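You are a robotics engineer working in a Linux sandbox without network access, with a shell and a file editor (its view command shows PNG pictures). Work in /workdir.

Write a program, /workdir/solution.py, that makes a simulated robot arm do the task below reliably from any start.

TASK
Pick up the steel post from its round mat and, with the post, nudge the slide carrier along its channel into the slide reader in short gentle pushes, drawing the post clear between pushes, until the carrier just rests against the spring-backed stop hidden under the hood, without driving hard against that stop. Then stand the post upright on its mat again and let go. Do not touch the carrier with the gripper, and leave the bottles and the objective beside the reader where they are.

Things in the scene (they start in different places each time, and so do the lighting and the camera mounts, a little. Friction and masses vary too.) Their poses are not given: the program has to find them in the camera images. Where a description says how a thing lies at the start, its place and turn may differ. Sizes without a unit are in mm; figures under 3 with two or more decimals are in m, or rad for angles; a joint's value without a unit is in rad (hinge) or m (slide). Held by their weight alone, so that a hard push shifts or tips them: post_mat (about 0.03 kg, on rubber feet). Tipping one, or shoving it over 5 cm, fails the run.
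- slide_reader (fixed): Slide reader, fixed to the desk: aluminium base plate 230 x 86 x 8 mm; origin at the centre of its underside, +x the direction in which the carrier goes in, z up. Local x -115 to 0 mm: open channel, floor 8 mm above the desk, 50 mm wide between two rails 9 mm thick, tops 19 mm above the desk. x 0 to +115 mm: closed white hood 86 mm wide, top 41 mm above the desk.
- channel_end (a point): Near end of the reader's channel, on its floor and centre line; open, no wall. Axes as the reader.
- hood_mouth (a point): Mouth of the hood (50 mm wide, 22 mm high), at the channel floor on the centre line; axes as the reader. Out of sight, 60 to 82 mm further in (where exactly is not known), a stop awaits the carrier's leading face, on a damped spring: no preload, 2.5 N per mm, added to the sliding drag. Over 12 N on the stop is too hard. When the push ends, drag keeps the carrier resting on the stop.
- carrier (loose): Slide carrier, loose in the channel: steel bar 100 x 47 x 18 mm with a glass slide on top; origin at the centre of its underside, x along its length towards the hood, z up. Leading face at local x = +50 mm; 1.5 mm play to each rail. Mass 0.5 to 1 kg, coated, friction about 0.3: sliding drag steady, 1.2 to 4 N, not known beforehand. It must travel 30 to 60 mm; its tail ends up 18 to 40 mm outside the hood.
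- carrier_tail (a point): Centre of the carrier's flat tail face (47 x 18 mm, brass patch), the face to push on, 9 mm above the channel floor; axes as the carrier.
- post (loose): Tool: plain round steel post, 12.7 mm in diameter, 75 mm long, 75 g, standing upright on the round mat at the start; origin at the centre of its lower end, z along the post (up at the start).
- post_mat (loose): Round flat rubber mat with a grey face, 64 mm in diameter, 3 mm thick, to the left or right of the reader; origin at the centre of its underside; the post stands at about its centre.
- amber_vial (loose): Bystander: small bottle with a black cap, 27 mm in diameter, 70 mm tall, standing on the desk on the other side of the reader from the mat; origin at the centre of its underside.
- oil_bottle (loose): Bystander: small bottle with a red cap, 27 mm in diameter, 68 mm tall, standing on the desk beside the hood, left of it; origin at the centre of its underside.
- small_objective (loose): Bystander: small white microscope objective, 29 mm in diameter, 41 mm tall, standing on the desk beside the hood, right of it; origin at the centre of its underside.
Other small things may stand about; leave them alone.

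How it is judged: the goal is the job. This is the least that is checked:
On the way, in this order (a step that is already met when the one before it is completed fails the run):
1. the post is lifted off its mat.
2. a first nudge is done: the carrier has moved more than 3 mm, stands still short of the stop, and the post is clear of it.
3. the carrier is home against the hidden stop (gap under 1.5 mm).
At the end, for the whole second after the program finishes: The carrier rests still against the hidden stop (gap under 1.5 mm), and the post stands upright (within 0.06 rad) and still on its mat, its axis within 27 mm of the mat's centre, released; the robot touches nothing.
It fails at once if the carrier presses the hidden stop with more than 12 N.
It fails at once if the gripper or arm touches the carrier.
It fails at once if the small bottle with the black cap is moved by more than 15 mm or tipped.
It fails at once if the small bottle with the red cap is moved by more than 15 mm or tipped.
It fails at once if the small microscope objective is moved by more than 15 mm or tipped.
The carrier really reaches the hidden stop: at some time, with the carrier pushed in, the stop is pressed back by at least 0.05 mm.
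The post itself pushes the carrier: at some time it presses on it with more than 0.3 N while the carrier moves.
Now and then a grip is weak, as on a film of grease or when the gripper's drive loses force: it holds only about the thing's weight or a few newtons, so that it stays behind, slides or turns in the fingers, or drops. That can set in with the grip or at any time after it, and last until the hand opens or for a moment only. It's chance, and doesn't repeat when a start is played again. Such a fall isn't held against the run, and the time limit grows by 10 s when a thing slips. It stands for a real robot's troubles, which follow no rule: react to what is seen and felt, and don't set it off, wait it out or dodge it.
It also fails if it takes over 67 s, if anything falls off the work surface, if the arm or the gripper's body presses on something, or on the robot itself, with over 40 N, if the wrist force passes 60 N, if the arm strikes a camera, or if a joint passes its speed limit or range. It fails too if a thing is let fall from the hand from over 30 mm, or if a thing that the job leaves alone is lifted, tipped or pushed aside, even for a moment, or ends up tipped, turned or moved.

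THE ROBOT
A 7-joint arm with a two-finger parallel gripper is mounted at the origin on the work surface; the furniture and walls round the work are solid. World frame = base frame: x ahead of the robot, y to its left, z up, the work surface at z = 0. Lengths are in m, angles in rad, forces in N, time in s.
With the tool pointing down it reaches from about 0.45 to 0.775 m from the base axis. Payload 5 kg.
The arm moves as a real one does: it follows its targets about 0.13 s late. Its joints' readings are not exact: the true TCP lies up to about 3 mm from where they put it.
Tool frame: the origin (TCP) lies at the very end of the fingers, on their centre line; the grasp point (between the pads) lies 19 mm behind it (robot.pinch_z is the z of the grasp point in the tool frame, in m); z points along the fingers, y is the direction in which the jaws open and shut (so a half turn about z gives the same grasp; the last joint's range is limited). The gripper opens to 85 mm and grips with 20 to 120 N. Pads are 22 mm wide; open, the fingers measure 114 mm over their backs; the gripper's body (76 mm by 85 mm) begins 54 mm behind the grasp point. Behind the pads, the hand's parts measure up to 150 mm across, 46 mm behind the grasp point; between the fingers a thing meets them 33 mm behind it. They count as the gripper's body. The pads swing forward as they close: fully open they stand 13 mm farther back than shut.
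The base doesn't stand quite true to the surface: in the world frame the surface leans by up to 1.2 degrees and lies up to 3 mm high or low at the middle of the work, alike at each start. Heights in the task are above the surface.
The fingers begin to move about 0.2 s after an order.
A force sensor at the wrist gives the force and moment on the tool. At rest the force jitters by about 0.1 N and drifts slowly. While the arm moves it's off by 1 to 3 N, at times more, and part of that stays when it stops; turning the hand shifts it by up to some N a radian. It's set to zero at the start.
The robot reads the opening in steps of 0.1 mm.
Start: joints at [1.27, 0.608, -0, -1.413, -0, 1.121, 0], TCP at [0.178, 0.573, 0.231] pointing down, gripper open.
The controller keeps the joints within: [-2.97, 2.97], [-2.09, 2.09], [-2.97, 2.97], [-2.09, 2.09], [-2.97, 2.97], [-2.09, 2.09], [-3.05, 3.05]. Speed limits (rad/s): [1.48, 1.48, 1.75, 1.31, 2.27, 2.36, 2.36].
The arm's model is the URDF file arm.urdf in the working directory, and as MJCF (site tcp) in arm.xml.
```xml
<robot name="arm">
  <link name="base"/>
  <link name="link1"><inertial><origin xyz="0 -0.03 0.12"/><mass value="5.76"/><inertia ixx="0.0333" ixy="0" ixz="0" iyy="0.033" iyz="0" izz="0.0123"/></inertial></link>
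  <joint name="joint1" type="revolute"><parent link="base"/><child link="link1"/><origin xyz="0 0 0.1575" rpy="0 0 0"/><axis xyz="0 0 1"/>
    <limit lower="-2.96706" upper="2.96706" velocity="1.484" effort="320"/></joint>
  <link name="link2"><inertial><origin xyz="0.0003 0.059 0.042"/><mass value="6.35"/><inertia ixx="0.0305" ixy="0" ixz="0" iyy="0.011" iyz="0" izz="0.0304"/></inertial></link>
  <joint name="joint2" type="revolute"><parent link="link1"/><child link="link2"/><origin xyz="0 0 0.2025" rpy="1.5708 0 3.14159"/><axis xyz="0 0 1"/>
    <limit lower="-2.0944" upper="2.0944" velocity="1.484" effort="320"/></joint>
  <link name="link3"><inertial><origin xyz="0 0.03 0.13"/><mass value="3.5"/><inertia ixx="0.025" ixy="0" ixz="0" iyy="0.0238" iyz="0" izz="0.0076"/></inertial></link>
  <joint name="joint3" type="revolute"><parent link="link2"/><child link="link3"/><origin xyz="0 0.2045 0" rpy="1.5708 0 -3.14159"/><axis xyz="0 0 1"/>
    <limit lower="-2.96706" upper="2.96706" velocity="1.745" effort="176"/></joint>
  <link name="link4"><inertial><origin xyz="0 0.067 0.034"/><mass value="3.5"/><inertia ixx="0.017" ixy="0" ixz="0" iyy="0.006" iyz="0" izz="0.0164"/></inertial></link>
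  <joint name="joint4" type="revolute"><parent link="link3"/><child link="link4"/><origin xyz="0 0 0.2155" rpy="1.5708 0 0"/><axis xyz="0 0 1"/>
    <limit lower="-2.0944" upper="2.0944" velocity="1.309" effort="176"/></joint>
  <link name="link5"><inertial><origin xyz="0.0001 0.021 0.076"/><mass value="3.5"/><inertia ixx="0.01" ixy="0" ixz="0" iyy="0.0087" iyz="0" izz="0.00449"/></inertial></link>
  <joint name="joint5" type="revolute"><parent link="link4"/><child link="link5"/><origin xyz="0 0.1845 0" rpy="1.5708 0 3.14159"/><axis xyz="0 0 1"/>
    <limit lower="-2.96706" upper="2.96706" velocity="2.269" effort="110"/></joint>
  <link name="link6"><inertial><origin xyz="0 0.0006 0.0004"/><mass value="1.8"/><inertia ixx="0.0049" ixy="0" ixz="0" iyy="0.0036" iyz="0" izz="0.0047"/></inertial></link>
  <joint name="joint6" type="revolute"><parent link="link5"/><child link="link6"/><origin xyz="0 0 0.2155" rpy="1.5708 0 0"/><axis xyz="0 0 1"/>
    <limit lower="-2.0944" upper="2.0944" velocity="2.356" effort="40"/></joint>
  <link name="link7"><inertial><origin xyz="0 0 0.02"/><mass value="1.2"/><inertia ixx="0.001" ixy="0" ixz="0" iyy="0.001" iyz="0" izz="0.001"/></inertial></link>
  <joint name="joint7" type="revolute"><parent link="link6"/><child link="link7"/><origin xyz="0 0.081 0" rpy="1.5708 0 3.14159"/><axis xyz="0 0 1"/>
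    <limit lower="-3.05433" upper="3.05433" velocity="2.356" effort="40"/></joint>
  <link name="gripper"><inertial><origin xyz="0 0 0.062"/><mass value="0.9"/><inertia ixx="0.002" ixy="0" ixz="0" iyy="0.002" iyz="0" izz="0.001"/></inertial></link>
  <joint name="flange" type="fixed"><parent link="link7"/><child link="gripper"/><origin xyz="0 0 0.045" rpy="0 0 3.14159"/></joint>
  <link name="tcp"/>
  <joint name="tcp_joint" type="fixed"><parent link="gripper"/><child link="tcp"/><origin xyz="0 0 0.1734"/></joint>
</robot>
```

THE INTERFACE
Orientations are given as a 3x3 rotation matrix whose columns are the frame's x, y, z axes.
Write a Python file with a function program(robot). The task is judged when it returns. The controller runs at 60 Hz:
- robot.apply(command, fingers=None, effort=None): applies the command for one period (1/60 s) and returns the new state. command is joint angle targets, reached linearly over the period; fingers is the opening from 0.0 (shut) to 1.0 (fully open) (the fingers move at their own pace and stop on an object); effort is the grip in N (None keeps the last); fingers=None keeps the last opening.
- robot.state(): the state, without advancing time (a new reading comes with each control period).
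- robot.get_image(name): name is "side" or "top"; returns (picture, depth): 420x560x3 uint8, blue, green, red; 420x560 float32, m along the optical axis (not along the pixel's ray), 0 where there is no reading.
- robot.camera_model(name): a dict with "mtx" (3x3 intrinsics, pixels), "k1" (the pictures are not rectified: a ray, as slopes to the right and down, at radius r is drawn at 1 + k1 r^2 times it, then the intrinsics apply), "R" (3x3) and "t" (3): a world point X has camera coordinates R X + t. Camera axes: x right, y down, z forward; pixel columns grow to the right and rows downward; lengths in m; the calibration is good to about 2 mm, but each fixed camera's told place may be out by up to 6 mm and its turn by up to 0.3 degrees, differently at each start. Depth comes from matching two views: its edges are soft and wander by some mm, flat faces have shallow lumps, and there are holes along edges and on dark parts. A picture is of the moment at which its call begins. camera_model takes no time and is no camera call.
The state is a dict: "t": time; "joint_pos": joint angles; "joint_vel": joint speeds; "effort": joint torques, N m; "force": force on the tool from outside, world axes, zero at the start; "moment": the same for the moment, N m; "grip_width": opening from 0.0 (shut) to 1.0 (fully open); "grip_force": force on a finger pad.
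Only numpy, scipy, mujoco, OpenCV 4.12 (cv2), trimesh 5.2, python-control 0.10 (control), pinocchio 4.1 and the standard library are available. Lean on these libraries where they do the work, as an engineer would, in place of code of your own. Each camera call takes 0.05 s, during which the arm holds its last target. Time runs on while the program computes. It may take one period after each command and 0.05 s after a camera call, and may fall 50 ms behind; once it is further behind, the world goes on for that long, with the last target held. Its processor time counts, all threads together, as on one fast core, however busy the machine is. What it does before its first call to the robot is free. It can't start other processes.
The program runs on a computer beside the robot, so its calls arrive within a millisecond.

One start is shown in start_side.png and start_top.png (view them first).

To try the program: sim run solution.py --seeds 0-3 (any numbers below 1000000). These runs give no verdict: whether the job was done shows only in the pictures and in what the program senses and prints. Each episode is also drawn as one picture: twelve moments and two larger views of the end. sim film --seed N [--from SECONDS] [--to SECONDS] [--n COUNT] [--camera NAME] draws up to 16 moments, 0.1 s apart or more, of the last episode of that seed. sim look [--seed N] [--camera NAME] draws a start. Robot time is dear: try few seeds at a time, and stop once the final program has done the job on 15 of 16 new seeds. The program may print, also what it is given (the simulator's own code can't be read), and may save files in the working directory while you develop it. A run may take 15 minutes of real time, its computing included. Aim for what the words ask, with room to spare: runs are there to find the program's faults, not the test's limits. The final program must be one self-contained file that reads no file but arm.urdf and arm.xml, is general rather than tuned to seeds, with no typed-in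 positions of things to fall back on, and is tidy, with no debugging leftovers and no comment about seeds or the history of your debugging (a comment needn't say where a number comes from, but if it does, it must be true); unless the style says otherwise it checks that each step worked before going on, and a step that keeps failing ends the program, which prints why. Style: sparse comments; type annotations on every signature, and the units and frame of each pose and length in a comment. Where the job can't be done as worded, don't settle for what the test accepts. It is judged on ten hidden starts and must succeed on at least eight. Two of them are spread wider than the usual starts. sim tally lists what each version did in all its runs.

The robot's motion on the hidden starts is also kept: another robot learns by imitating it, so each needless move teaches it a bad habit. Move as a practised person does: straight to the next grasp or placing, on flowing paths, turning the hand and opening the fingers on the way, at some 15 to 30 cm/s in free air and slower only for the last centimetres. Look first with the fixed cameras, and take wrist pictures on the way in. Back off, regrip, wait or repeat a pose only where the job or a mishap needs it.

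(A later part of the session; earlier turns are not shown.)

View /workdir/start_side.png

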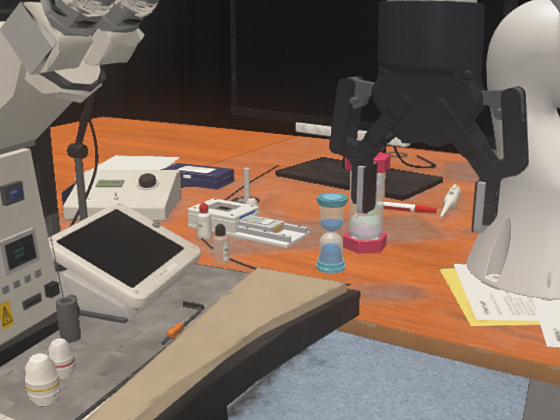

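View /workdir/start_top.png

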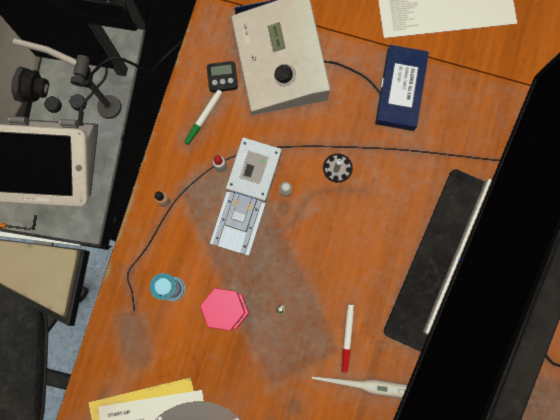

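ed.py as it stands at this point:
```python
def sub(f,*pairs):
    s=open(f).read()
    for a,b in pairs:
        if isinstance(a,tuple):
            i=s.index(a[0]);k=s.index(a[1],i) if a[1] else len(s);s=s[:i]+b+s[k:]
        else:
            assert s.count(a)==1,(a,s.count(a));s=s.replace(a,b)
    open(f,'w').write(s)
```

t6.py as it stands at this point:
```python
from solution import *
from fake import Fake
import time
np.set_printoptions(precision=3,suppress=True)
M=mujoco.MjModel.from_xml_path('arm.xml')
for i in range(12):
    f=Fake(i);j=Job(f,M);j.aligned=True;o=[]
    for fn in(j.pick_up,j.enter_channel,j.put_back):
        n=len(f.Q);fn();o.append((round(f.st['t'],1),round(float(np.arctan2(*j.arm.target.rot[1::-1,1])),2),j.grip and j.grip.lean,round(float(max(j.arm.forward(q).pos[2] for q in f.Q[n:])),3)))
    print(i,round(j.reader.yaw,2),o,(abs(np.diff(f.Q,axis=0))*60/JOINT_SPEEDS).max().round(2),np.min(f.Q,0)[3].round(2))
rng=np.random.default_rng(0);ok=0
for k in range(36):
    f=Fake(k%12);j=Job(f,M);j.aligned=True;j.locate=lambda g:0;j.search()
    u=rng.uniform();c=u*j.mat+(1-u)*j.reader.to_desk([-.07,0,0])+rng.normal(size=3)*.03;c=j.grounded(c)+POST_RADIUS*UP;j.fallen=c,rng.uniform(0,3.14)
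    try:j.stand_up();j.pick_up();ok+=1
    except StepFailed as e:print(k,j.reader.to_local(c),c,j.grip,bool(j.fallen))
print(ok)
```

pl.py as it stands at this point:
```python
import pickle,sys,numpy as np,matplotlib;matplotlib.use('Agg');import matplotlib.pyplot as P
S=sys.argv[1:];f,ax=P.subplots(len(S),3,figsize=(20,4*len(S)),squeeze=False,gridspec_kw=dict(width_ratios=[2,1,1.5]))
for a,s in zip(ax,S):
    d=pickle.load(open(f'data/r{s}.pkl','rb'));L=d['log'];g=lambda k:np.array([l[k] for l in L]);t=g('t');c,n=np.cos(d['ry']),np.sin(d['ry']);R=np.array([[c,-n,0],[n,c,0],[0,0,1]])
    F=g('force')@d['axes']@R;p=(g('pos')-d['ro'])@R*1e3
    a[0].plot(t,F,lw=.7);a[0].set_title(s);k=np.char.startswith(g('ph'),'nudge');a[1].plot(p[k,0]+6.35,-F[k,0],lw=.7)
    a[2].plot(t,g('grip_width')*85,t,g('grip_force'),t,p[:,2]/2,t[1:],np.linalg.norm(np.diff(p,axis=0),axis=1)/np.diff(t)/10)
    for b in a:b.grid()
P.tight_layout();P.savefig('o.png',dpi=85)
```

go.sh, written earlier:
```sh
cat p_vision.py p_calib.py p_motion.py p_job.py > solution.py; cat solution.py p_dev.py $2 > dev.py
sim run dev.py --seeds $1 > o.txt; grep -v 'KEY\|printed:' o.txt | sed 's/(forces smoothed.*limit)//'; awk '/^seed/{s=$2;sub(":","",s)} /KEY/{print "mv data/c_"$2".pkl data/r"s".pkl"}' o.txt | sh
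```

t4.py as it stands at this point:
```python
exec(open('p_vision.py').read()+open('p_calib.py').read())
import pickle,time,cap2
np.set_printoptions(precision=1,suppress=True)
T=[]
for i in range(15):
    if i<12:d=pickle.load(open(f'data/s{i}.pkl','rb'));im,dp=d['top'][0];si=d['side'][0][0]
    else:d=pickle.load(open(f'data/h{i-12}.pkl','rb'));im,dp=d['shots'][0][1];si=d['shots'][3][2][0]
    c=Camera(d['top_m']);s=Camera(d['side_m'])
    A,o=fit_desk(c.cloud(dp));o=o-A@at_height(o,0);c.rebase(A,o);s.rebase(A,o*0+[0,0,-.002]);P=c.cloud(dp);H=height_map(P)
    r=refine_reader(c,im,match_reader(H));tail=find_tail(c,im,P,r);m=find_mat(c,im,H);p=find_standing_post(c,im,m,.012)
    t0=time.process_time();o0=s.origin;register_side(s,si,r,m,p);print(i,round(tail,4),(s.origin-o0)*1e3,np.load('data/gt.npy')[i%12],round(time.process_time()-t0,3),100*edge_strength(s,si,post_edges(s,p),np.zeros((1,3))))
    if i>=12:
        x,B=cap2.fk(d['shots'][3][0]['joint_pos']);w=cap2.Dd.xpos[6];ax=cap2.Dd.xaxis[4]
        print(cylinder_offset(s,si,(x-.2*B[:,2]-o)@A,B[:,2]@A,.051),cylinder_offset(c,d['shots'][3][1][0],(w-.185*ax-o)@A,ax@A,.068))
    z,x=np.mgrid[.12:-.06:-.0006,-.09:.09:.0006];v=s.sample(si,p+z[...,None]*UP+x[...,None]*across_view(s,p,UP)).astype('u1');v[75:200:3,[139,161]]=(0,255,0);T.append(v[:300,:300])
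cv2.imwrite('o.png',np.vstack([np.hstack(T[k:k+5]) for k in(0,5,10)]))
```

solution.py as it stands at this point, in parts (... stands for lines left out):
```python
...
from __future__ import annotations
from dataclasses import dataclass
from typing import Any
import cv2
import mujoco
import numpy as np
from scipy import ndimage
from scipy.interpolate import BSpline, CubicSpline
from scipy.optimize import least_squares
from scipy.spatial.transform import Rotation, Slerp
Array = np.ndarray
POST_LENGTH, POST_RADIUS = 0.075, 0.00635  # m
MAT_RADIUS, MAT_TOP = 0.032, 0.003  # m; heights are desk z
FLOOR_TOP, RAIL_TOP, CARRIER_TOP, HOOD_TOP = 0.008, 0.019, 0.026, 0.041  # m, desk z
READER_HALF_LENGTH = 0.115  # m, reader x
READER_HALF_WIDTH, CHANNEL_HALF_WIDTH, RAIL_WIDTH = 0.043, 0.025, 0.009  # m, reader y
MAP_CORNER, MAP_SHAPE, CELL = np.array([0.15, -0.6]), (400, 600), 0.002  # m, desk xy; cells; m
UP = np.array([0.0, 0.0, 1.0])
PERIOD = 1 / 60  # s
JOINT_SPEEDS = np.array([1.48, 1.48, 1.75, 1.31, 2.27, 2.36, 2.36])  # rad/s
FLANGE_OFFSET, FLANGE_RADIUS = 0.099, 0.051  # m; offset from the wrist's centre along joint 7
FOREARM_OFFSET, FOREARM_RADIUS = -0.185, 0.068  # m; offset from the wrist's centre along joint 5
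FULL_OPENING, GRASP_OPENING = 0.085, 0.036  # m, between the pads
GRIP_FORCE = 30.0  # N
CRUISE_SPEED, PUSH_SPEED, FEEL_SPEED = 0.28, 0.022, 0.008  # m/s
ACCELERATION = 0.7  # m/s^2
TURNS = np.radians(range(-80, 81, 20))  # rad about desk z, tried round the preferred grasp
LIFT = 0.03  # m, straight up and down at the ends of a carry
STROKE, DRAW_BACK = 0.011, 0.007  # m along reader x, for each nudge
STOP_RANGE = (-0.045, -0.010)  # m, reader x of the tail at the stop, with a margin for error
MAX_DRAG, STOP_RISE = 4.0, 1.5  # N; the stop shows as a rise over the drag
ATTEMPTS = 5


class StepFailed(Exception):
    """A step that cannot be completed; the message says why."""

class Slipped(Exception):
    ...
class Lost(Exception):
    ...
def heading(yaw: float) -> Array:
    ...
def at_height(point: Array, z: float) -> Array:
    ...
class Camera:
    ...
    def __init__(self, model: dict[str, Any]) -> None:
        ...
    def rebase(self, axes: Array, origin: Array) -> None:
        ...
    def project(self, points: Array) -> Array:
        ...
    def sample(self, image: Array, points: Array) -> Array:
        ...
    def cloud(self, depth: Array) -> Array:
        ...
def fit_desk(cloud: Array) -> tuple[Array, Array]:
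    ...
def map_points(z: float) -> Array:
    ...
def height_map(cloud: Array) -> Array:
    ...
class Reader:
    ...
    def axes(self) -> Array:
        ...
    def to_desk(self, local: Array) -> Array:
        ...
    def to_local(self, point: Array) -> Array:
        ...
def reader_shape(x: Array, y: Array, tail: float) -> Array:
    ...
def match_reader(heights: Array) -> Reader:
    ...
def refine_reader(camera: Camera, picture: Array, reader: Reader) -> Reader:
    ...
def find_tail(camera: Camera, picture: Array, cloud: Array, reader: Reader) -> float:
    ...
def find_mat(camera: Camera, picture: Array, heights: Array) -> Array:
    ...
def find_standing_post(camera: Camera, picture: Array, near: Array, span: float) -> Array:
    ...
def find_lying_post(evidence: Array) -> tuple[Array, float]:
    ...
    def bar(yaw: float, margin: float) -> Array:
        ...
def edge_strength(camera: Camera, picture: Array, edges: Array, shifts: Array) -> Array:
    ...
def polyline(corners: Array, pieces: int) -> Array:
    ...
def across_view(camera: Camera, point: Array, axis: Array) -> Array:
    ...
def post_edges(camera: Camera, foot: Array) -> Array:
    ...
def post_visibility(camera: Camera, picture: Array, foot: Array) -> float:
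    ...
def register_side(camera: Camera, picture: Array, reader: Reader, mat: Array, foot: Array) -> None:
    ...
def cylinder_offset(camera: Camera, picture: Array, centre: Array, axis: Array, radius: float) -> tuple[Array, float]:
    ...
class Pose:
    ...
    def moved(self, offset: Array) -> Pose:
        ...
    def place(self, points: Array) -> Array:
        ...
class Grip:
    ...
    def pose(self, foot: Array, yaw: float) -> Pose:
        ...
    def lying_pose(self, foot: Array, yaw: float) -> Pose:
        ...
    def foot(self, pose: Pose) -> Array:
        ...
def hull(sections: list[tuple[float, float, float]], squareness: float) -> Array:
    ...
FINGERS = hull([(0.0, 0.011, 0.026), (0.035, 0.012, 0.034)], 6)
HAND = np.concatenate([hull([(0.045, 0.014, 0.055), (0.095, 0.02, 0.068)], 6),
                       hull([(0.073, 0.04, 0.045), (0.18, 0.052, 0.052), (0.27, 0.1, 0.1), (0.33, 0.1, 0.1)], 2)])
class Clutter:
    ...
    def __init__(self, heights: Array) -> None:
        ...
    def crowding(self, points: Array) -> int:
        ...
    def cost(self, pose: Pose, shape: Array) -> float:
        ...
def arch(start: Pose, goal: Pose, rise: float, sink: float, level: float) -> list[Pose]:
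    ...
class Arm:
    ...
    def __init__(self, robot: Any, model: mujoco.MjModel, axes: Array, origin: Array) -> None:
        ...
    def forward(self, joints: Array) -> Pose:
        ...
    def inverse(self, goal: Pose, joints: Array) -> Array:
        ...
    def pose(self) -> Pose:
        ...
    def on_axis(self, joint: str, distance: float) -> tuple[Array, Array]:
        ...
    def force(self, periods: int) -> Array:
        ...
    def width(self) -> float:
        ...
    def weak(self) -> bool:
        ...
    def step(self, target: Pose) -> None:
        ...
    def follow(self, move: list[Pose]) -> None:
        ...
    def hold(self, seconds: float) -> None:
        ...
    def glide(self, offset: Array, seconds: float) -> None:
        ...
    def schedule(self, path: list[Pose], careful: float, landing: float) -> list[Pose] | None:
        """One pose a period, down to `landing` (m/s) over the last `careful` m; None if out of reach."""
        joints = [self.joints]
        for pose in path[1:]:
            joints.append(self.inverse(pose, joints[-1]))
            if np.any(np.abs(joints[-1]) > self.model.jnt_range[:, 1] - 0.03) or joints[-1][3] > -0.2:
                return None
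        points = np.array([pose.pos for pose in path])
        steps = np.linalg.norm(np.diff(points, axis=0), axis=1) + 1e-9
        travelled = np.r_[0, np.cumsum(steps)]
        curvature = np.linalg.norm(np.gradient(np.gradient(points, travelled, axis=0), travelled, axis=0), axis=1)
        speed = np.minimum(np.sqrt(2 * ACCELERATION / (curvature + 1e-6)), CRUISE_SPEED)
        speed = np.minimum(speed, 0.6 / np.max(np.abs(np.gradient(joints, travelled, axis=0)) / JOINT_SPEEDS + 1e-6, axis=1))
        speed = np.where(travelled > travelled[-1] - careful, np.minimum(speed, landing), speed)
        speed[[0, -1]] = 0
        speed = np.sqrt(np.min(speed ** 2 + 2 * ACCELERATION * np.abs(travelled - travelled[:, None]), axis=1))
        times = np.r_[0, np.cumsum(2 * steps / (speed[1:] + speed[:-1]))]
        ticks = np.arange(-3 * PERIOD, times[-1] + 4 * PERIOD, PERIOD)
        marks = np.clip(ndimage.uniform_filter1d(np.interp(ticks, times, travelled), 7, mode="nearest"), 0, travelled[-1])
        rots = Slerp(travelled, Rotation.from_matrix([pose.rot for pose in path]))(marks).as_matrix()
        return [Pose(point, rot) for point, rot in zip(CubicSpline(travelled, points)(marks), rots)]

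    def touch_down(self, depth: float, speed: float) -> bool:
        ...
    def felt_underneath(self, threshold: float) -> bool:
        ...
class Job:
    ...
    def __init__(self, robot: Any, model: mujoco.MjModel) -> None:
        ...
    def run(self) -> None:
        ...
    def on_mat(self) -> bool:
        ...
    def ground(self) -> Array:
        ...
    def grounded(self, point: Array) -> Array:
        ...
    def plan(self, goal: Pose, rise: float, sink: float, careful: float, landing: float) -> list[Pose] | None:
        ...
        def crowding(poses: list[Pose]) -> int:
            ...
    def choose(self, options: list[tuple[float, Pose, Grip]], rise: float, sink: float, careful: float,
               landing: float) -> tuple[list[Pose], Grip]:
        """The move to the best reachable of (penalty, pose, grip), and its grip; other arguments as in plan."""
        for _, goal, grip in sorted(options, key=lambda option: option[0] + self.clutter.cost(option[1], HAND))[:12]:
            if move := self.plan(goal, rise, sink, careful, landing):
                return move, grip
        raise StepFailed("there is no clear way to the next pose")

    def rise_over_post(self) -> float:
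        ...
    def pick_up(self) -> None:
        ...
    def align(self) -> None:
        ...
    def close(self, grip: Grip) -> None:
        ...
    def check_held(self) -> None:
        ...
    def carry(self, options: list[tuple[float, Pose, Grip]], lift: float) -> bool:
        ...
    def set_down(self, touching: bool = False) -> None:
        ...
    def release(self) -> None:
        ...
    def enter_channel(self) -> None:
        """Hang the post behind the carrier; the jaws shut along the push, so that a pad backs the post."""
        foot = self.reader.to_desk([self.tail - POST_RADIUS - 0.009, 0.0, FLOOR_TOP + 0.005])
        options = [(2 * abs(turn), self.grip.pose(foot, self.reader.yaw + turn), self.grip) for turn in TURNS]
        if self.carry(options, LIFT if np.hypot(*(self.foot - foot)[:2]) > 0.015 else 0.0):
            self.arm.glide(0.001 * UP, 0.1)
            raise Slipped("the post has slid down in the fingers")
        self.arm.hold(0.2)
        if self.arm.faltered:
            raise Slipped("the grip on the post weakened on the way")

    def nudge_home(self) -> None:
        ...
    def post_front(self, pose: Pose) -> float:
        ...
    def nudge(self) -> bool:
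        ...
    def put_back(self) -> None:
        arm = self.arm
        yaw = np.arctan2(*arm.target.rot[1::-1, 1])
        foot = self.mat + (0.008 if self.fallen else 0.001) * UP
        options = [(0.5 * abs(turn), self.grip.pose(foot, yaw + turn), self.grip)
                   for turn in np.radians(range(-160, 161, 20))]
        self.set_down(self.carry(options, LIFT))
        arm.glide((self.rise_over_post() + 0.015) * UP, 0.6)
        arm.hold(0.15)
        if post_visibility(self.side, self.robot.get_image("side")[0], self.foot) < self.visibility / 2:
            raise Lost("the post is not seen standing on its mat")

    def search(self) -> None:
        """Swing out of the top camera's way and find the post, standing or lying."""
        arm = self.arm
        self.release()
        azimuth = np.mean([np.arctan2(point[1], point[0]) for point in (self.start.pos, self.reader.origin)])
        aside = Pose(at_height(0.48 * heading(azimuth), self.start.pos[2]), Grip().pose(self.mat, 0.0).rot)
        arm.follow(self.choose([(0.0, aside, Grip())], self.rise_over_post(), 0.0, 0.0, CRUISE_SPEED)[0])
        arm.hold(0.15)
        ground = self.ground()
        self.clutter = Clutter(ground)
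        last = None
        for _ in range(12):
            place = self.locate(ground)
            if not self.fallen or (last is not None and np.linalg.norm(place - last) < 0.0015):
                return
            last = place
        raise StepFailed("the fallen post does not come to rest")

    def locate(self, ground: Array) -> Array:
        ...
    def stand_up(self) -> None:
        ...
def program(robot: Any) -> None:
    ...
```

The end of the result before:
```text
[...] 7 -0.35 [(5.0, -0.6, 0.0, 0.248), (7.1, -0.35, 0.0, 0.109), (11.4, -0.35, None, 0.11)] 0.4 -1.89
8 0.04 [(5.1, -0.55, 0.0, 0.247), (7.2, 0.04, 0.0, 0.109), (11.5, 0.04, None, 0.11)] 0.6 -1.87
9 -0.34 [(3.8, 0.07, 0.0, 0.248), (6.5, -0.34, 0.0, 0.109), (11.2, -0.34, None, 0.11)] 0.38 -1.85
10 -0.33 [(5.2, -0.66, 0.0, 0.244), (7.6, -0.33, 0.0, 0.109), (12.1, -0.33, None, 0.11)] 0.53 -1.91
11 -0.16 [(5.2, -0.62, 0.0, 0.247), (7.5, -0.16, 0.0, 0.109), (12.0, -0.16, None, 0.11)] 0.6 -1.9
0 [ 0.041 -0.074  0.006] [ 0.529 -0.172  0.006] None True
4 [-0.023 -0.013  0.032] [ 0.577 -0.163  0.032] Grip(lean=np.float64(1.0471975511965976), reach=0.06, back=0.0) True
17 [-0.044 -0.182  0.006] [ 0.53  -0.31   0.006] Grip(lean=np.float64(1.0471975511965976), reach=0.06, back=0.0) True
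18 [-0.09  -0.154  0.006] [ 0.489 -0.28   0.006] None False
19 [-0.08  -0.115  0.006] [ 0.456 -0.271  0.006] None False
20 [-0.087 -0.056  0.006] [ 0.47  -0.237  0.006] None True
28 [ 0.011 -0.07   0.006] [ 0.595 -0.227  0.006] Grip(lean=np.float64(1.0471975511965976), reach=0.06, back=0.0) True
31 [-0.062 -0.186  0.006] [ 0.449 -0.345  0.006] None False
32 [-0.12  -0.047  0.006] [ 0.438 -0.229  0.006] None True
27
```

```bash
cd /workdir; python3 - <<'E'
from ed import sub
sub('p_vision.py',('MAX_DRAG, STOP_RISE = 4.0, 1.5','MIN_DRAG, MAX_DRAG, STOP_RISE = 1.2, 4.0, 1.5'),('range(-80, 81, 20))  # rad about desk z, tried round the preferred grasp','range(-180, 180, 20))  # rad about desk z, tried round the preferred turn of the hand'))
sub('p_motion.py',('''            if np.any(np.abs(joints[-1]) > self.model.jnt_range[:, 1] - 0.03) or joints[-1][3] > -0.2:
''','''            singular = joints[-1][3] > -0.2 or joints[-1][5] < 0.15
            if singular or np.any(np.abs(joints[-1]) > self.model.jnt_range[:, 1] - 0.02):
'''))
sub('p_job.py',('HAND))[:12]:','HAND)):'),('''self.grip)
                   for turn in np.radians(range(-160, 161, 20))]''','self.grip) for turn in TURNS]'),
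(('        aside = Pose(','        arm.hold(0.15)\n        ground'),'''        aside = at_height(0.48 * heading(azimuth), self.start.pos[2])
        yaw = np.arctan2(*arm.target.rot[1::-1, 1])
        options = [(abs(turn - yaw / 2), Pose(aside, Grip().pose(aside, turn).rot), Grip()) for turn in TURNS]
        arm.follow(self.choose(options, self.rise_over_post(), 0.0, 0.0, CRUISE_SPEED)[0])
'''))
E
cat p_vision.py p_calib.py p_motion.py p_job.py > solution.py; OMP_NUM_THREADS=1 python3 t6.py | tail -n +13; sh go.sh 6-11 | grep -v drawn; python3 pl.py 6 7 8 9 10 11
```

View /workdir/o.png

```text
0 [ 0.041 -0.074  0.006] [ 0.529 -0.172  0.006] None True
1 [ 0.016 -0.23   0.006] [ 0.646 -0.271  0.006] None True
17 [-0.044 -0.182  0.006] [ 0.53  -0.31   0.006] Grip(lean=np.float64(1.0471975511965976), reach=0.06, back=0.0) True
20 [-0.087 -0.056  0.006] [ 0.47  -0.237  0.006] None True
28 [ 0.011 -0.07   0.006] [ 0.595 -0.227  0.006] None True
32 [-0.12  -0.047  0.006] [ 0.438 -0.229  0.006] None True
30
seed 6: ran (23.43 s, 0.27 s of it while the program computed)
  peaks : {'wrist_N': 8.25, 'joint_speed': 0.49}
    reader [ 0.5325 -0.1064  0.    ] 0.28 tail -0.075 foot [ 0.4417 -0.2854  0.003 ]
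    align [ 0.0012 -0.0014  0.    ]
    close 5.4 0.0118 0.0 [ 0.8399 -0.5427 -0.    ]
    home 18.6 -0.0183 [1.9608 1.9434 1.4485 1.5581 1.6523]
    vis 0.6 0.59
    DONE
seed 7: ran (19.97 s, 0.23 s of it while the program computed)
  peaks : {'wrist_N': 6.34, 'joint_speed': 0.4}
    reader [ 0.5707 -0.1904  0.    ] -0.35 tail -0.0685 foot [ 0.4523 -0.3082  0.003 ]
    align [-0.0002 -0.0002  0.    ]
    close 5.4 0.0118 0.0 [ 0.8264 -0.5631 -0.    ]
    home 15.2 -0.0279 [1.576  1.7208 1.2   ]
    vis 0.6 0.55
    DONE
seed 8: ran (22.36 s, 0.24 s of it while the program computed)
  peaks : {'wrist_N': 6.56, 'joint_speed': 0.57}
    reader [ 0.5553 -0.1782  0.    ] 0.04 tail -0.0745 foot [ 0.5408 -0.3285  0.003 ]
    align [-0.0008  0.0014 -0.    ]
    close 5.5 0.0118 0.0 [ 0.8547 -0.5192  0.    ]
    home 17.6 -0.0197 [1.8181 1.6142 1.5346 1.4176]
    vis 0.53 0.51
    DONE
seed 9: ran (21.47 s, 0.3 s of it while the program computed)
  peaks : {'wrist_N': 6.57, 'joint_speed': 0.38}
    reader [ 0.5    -0.2918  0.    ] -0.34 tail -0.068 foot [0.5143 0.0378 0.003 ]
    align [-0.0065 -0.002   0.    ]
    close 4.3 0.0118 0.0 [ 0.9973  0.0734 -0.    ]
    home 16.2 -0.0225 [1.8134 1.6267 1.7224 1.9077]
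    vis 0.4 0.39
    DONE
seed 10: ran (20.94 s, 0.26 s of it while the program computed)
  peaks : {'wrist_N': 6.84, 'joint_speed': 0.49}
    reader [ 0.5243 -0.1914  0.    ] -0.33 tail -0.069 foot [ 0.4894 -0.3792  0.003 ]
    align [-0.002  -0.0005  0.    ]
    close 5.7 0.0118 0.0 [ 0.7905 -0.6125 -0.    ]
    home 16.0 -0.0256 [1.4798 1.2205 1.2   ]
    vis 0.71 0.71
    DONE
seed 11: ran (21.21 s, 0.23 s of it while the program computed)
  peaks : {'wrist_N': 6.44, 'joint_speed': 0.58}
    reader [ 0.5335 -0.2055  0.    ] -0.16 tail -0.078 foot [ 0.5223 -0.3753  0.003 ]
    align [ 0.0047  0.0012 -0.    ]
    close 5.7 0.0118 0.0 [ 0.8121 -0.5835 -0.    ]
    home 16.4 -0.0322 [2.0481 1.2093 1.685  1.8055]
    vis 0.68 0.66
    DONE
6 run
```

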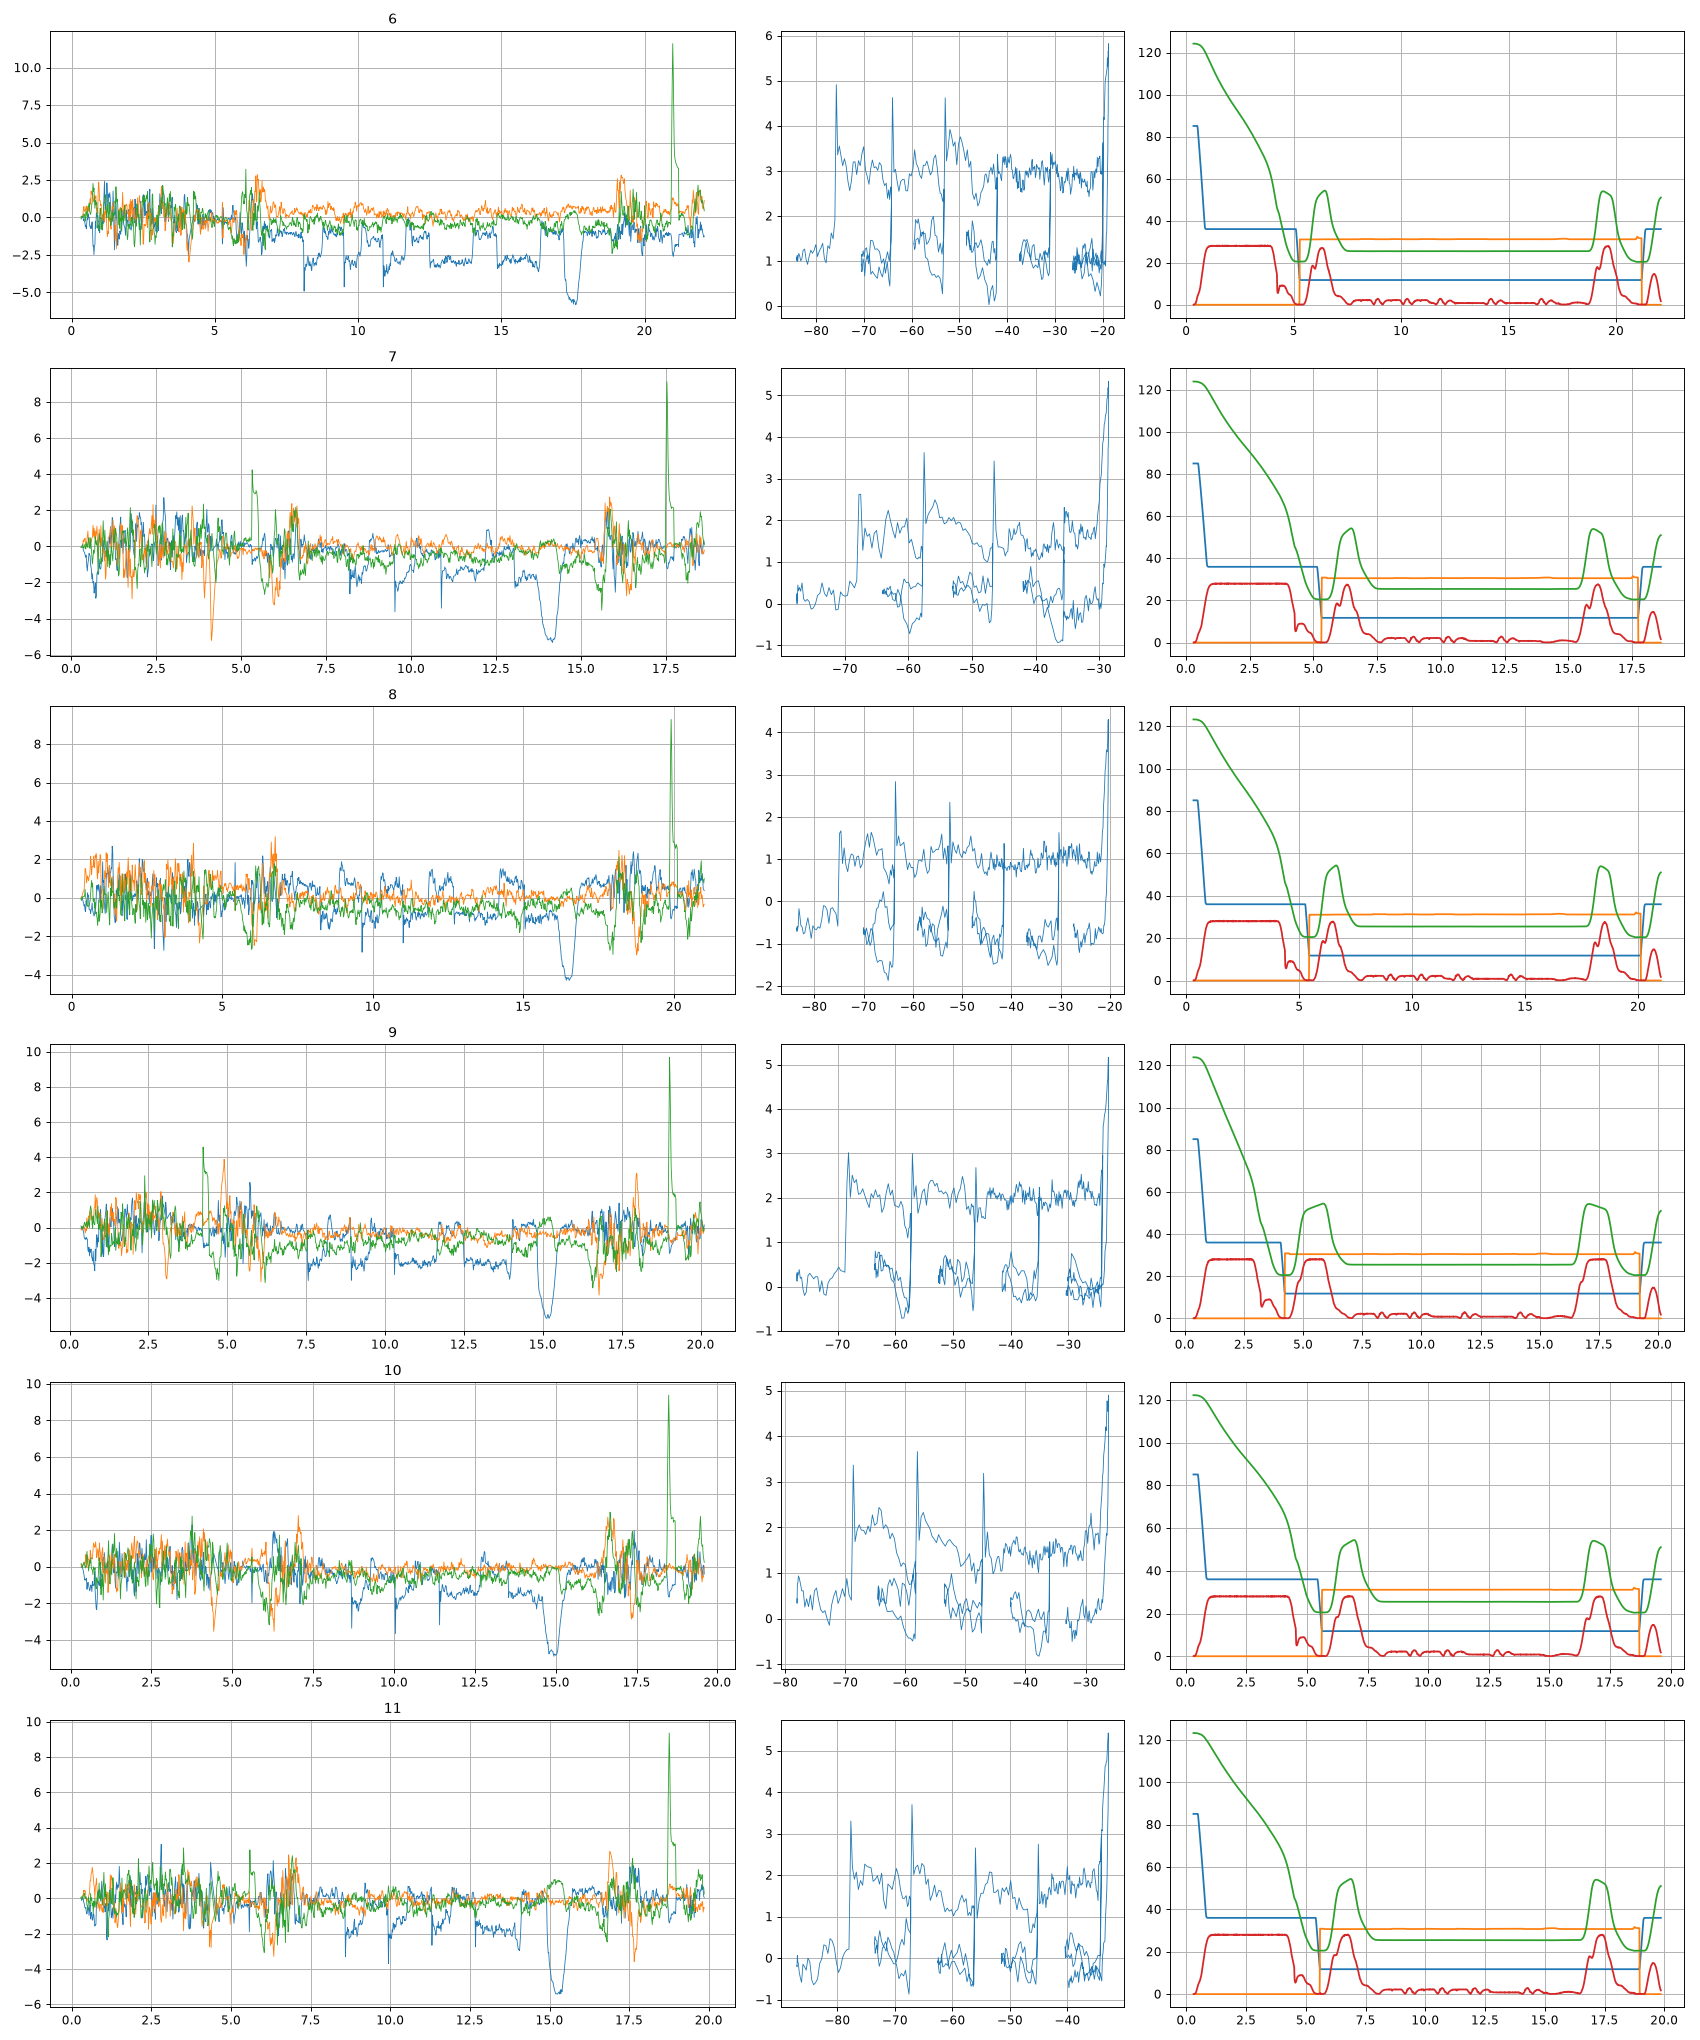

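```bash
cd /workdir; cat > inj.py <<'E'

PLAN={15126687:[('drop','enter_channel',22)],15754665:[('weak','enter_channel',50),('weak','nudge',170),('weak','put_back',8),('weak','put_back',70)],
      14679346:[('drop','put_back',45)],15603183:[('weak','enter_channel',5),('leave','nudge_home',-1)]}
_apply=Rec.apply
def apply(s,q,f=None,e=None):
    if 'n' not in vars(s): s.n={};s.left=0;s.kind='';k=abs(s.r.camera_model('top')['t'][0])*1e8;s.plan=next((v for a,v in PLAN.items() if abs(a-k)<3),[('drop','enter_channel' if int(k)%2 else 'put_back',20 if int(k)%2 else 50)])
    s.n[s.ph]=s.n.get(s.ph,0)+1
    if s.job.home: s.n['h']=s.n.get('h',0)+1
    for kind,ph,n in s.plan:
        if (s.ph==ph and s.n[ph]==n) or (n==-1 and s.n.get('h')==60): s.kind=kind;s.left={'drop':16,'weak':8,'leave':45}[kind];s.mask=s.left+30;print('inject',kind,ph)
    on=s.left>0;s.left-=1
    st=_apply(s,q,.2 if on and s.kind!='weak' else f,e)
    if on and s.kind=='weak': st=dict(st,grip_force=7.)
    if s.kind=='leave' and s.left>-25: st=dict(st,grip_force=30.)
    return st
Rec.apply=apply
E
sh go.sh 0-3 inj.py
```

```text
seed 0: ran (39.18 s, 0.5 s of it while the program computed)
  peaks : {'wrist_N': 8.44, 'joint_speed': 0.61}
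    reader [ 0.5304 -0.0881  0.    ] -0.52 tail -0.07 foot [ 0.5743 -0.266   0.003 ]
    align [-0.0058  0.0001  0.    ]
    close 5.4 0.0118 0.0 [ 0.9074 -0.4204 -0.    ]
    inject drop enter_channel
    6.3 s: the post slipped out of the fingers; looking for it.
    locate (array([ 0.4954, -0.2302,  0.0063]), np.float64(-0.3081392627088054)) [ 0.5743 -0.266   0.003 ] [ 0.5698 -0.2706  0.003 ]
    locate (array([ 0.4962, -0.2304,  0.0063]), np.float64(-0.3058624182996573)) [ 0.5743 -0.266   0.003 ] [ 0.5698 -0.2706  0.003 ]
    close 14.0 0.0108 1.0471975511965976 [-0.3011 -0.9536  0.    ]
    vis 0.58 0.58
    close 22.0 0.0118 0.0 [ 0.9033 -0.4289 -0.    ]
    home 34.2 -0.0196 [1.6343 2.1442 2.0305 1.7356]
    vis 0.58 0.58
    DONE
seed 1: ran (31.66 s, 0.24 s of it while the program computed)
  peaks : {'wrist_N': 28.26, 'joint_speed': 0.6}
    reader [ 0.5119 -0.083   0.    ] 0.55 tail -0.0745 foot [ 0.6209 -0.3212  0.003 ]
    align [ 0.0008 -0.0053  0.0001]
    close 5.6 0.0118 0.0 [ 0.8882 -0.4594 -0.    ]
    inject weak enter_channel
    7.5 s: the grip on the post weakened on the way; taking it again.
    close 11.5 0.0118 0.0 [ 0.8518  0.5239 -0.    ]
    inject weak nudge
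    16.3 s: the grip on the post weakened in a push; taking it again.
    close 18.0 0.0118 0.0 [ 0.8518  0.5239 -0.    ]
    home 23.1 -0.0302 [1.6294 1.6289 1.6325]
    inject weak put_back
    23.2 s: the grip is too weak to lift the post; taking it again.
    close 25.2 0.0118 0.0 [0.8518 0.5239 0.    ]
    inject weak put_back
    vis 0.58 0.6
    DONE
seed 2: ran (29.41 s, 0.47 s of it while the program computed)
  peaks : {'wrist_N': 6.52, 'joint_speed': 0.61}
    reader [ 0.5527 -0.0807  0.    ] -0.0 tail -0.078 foot [0.532  0.0841 0.003 ]
    align [-0.0047 -0.0009  0.    ]
    close 4.2 0.0118 0.0 [ 0.9877  0.1561 -0.    ]
    home 15.6 -0.0258 [2.6178 1.468  1.9223 1.6903]
    inject drop put_back
    16.9 s: the post slipped out of the fingers; looking for it.
    locate (array([0.5357, 0.0869, 0.0094]), np.float64(1.362691578660118)) [0.532  0.0841 0.003 ] [0.5282 0.0891 0.003 ]
    locate (array([0.5357, 0.0867, 0.0094]), np.float64(1.3654735363279669)) [0.532  0.0841 0.003 ] [0.5282 0.0891 0.003 ]
    close 23.3 0.0109 -1.0471975511965976 [ 0.979  -0.2039  0.    ]
    vis 0.58 0.53
    DONE
seed 3: ran (26.82 s, 0.3 s of it while the program computed)
  peaks : {'wrist_N': 7.47, 'joint_speed': 0.58}
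    reader [ 0.5313 -0.1588  0.    ] -0.16 tail -0.0775 foot [ 0.6384 -0.0303  0.003 ]
    align [-0.0033  0.0018 -0.    ]
    close 4.7 0.0118 0.0 [ 0.9989 -0.0474 -0.    ]
    inject weak enter_channel
    4.8 s: the grip is too weak to lift the post; taking it again.
    close 6.0 0.0118 0.0 [ 0.9989 -0.0474 -0.    ]
    inject leave nudge_home
    home 15.6 -0.034 [1.3003 1.6715 1.2   ]
    16.5 s: the post slipped out of the fingers; looking for it.
    locate None [ 0.483 -0.152  0.008] [ 0.6344 -0.0243  0.003 ]
    close 22.1 0.0118 0.0 [ 0.9539 -0.3002  0.    ]
    vis 0.52 0.52
    DONE
seed 0 drawn, picture: /workdir/pics/film_34_0.png
seed 1 drawn, picture: /workdir/pics/film_34_1.png
seed 2 drawn, picture: /workdir/pics/film_34_2.png
seed 3 drawn, picture: /workdir/pics/film_34_3.png
4 run
```

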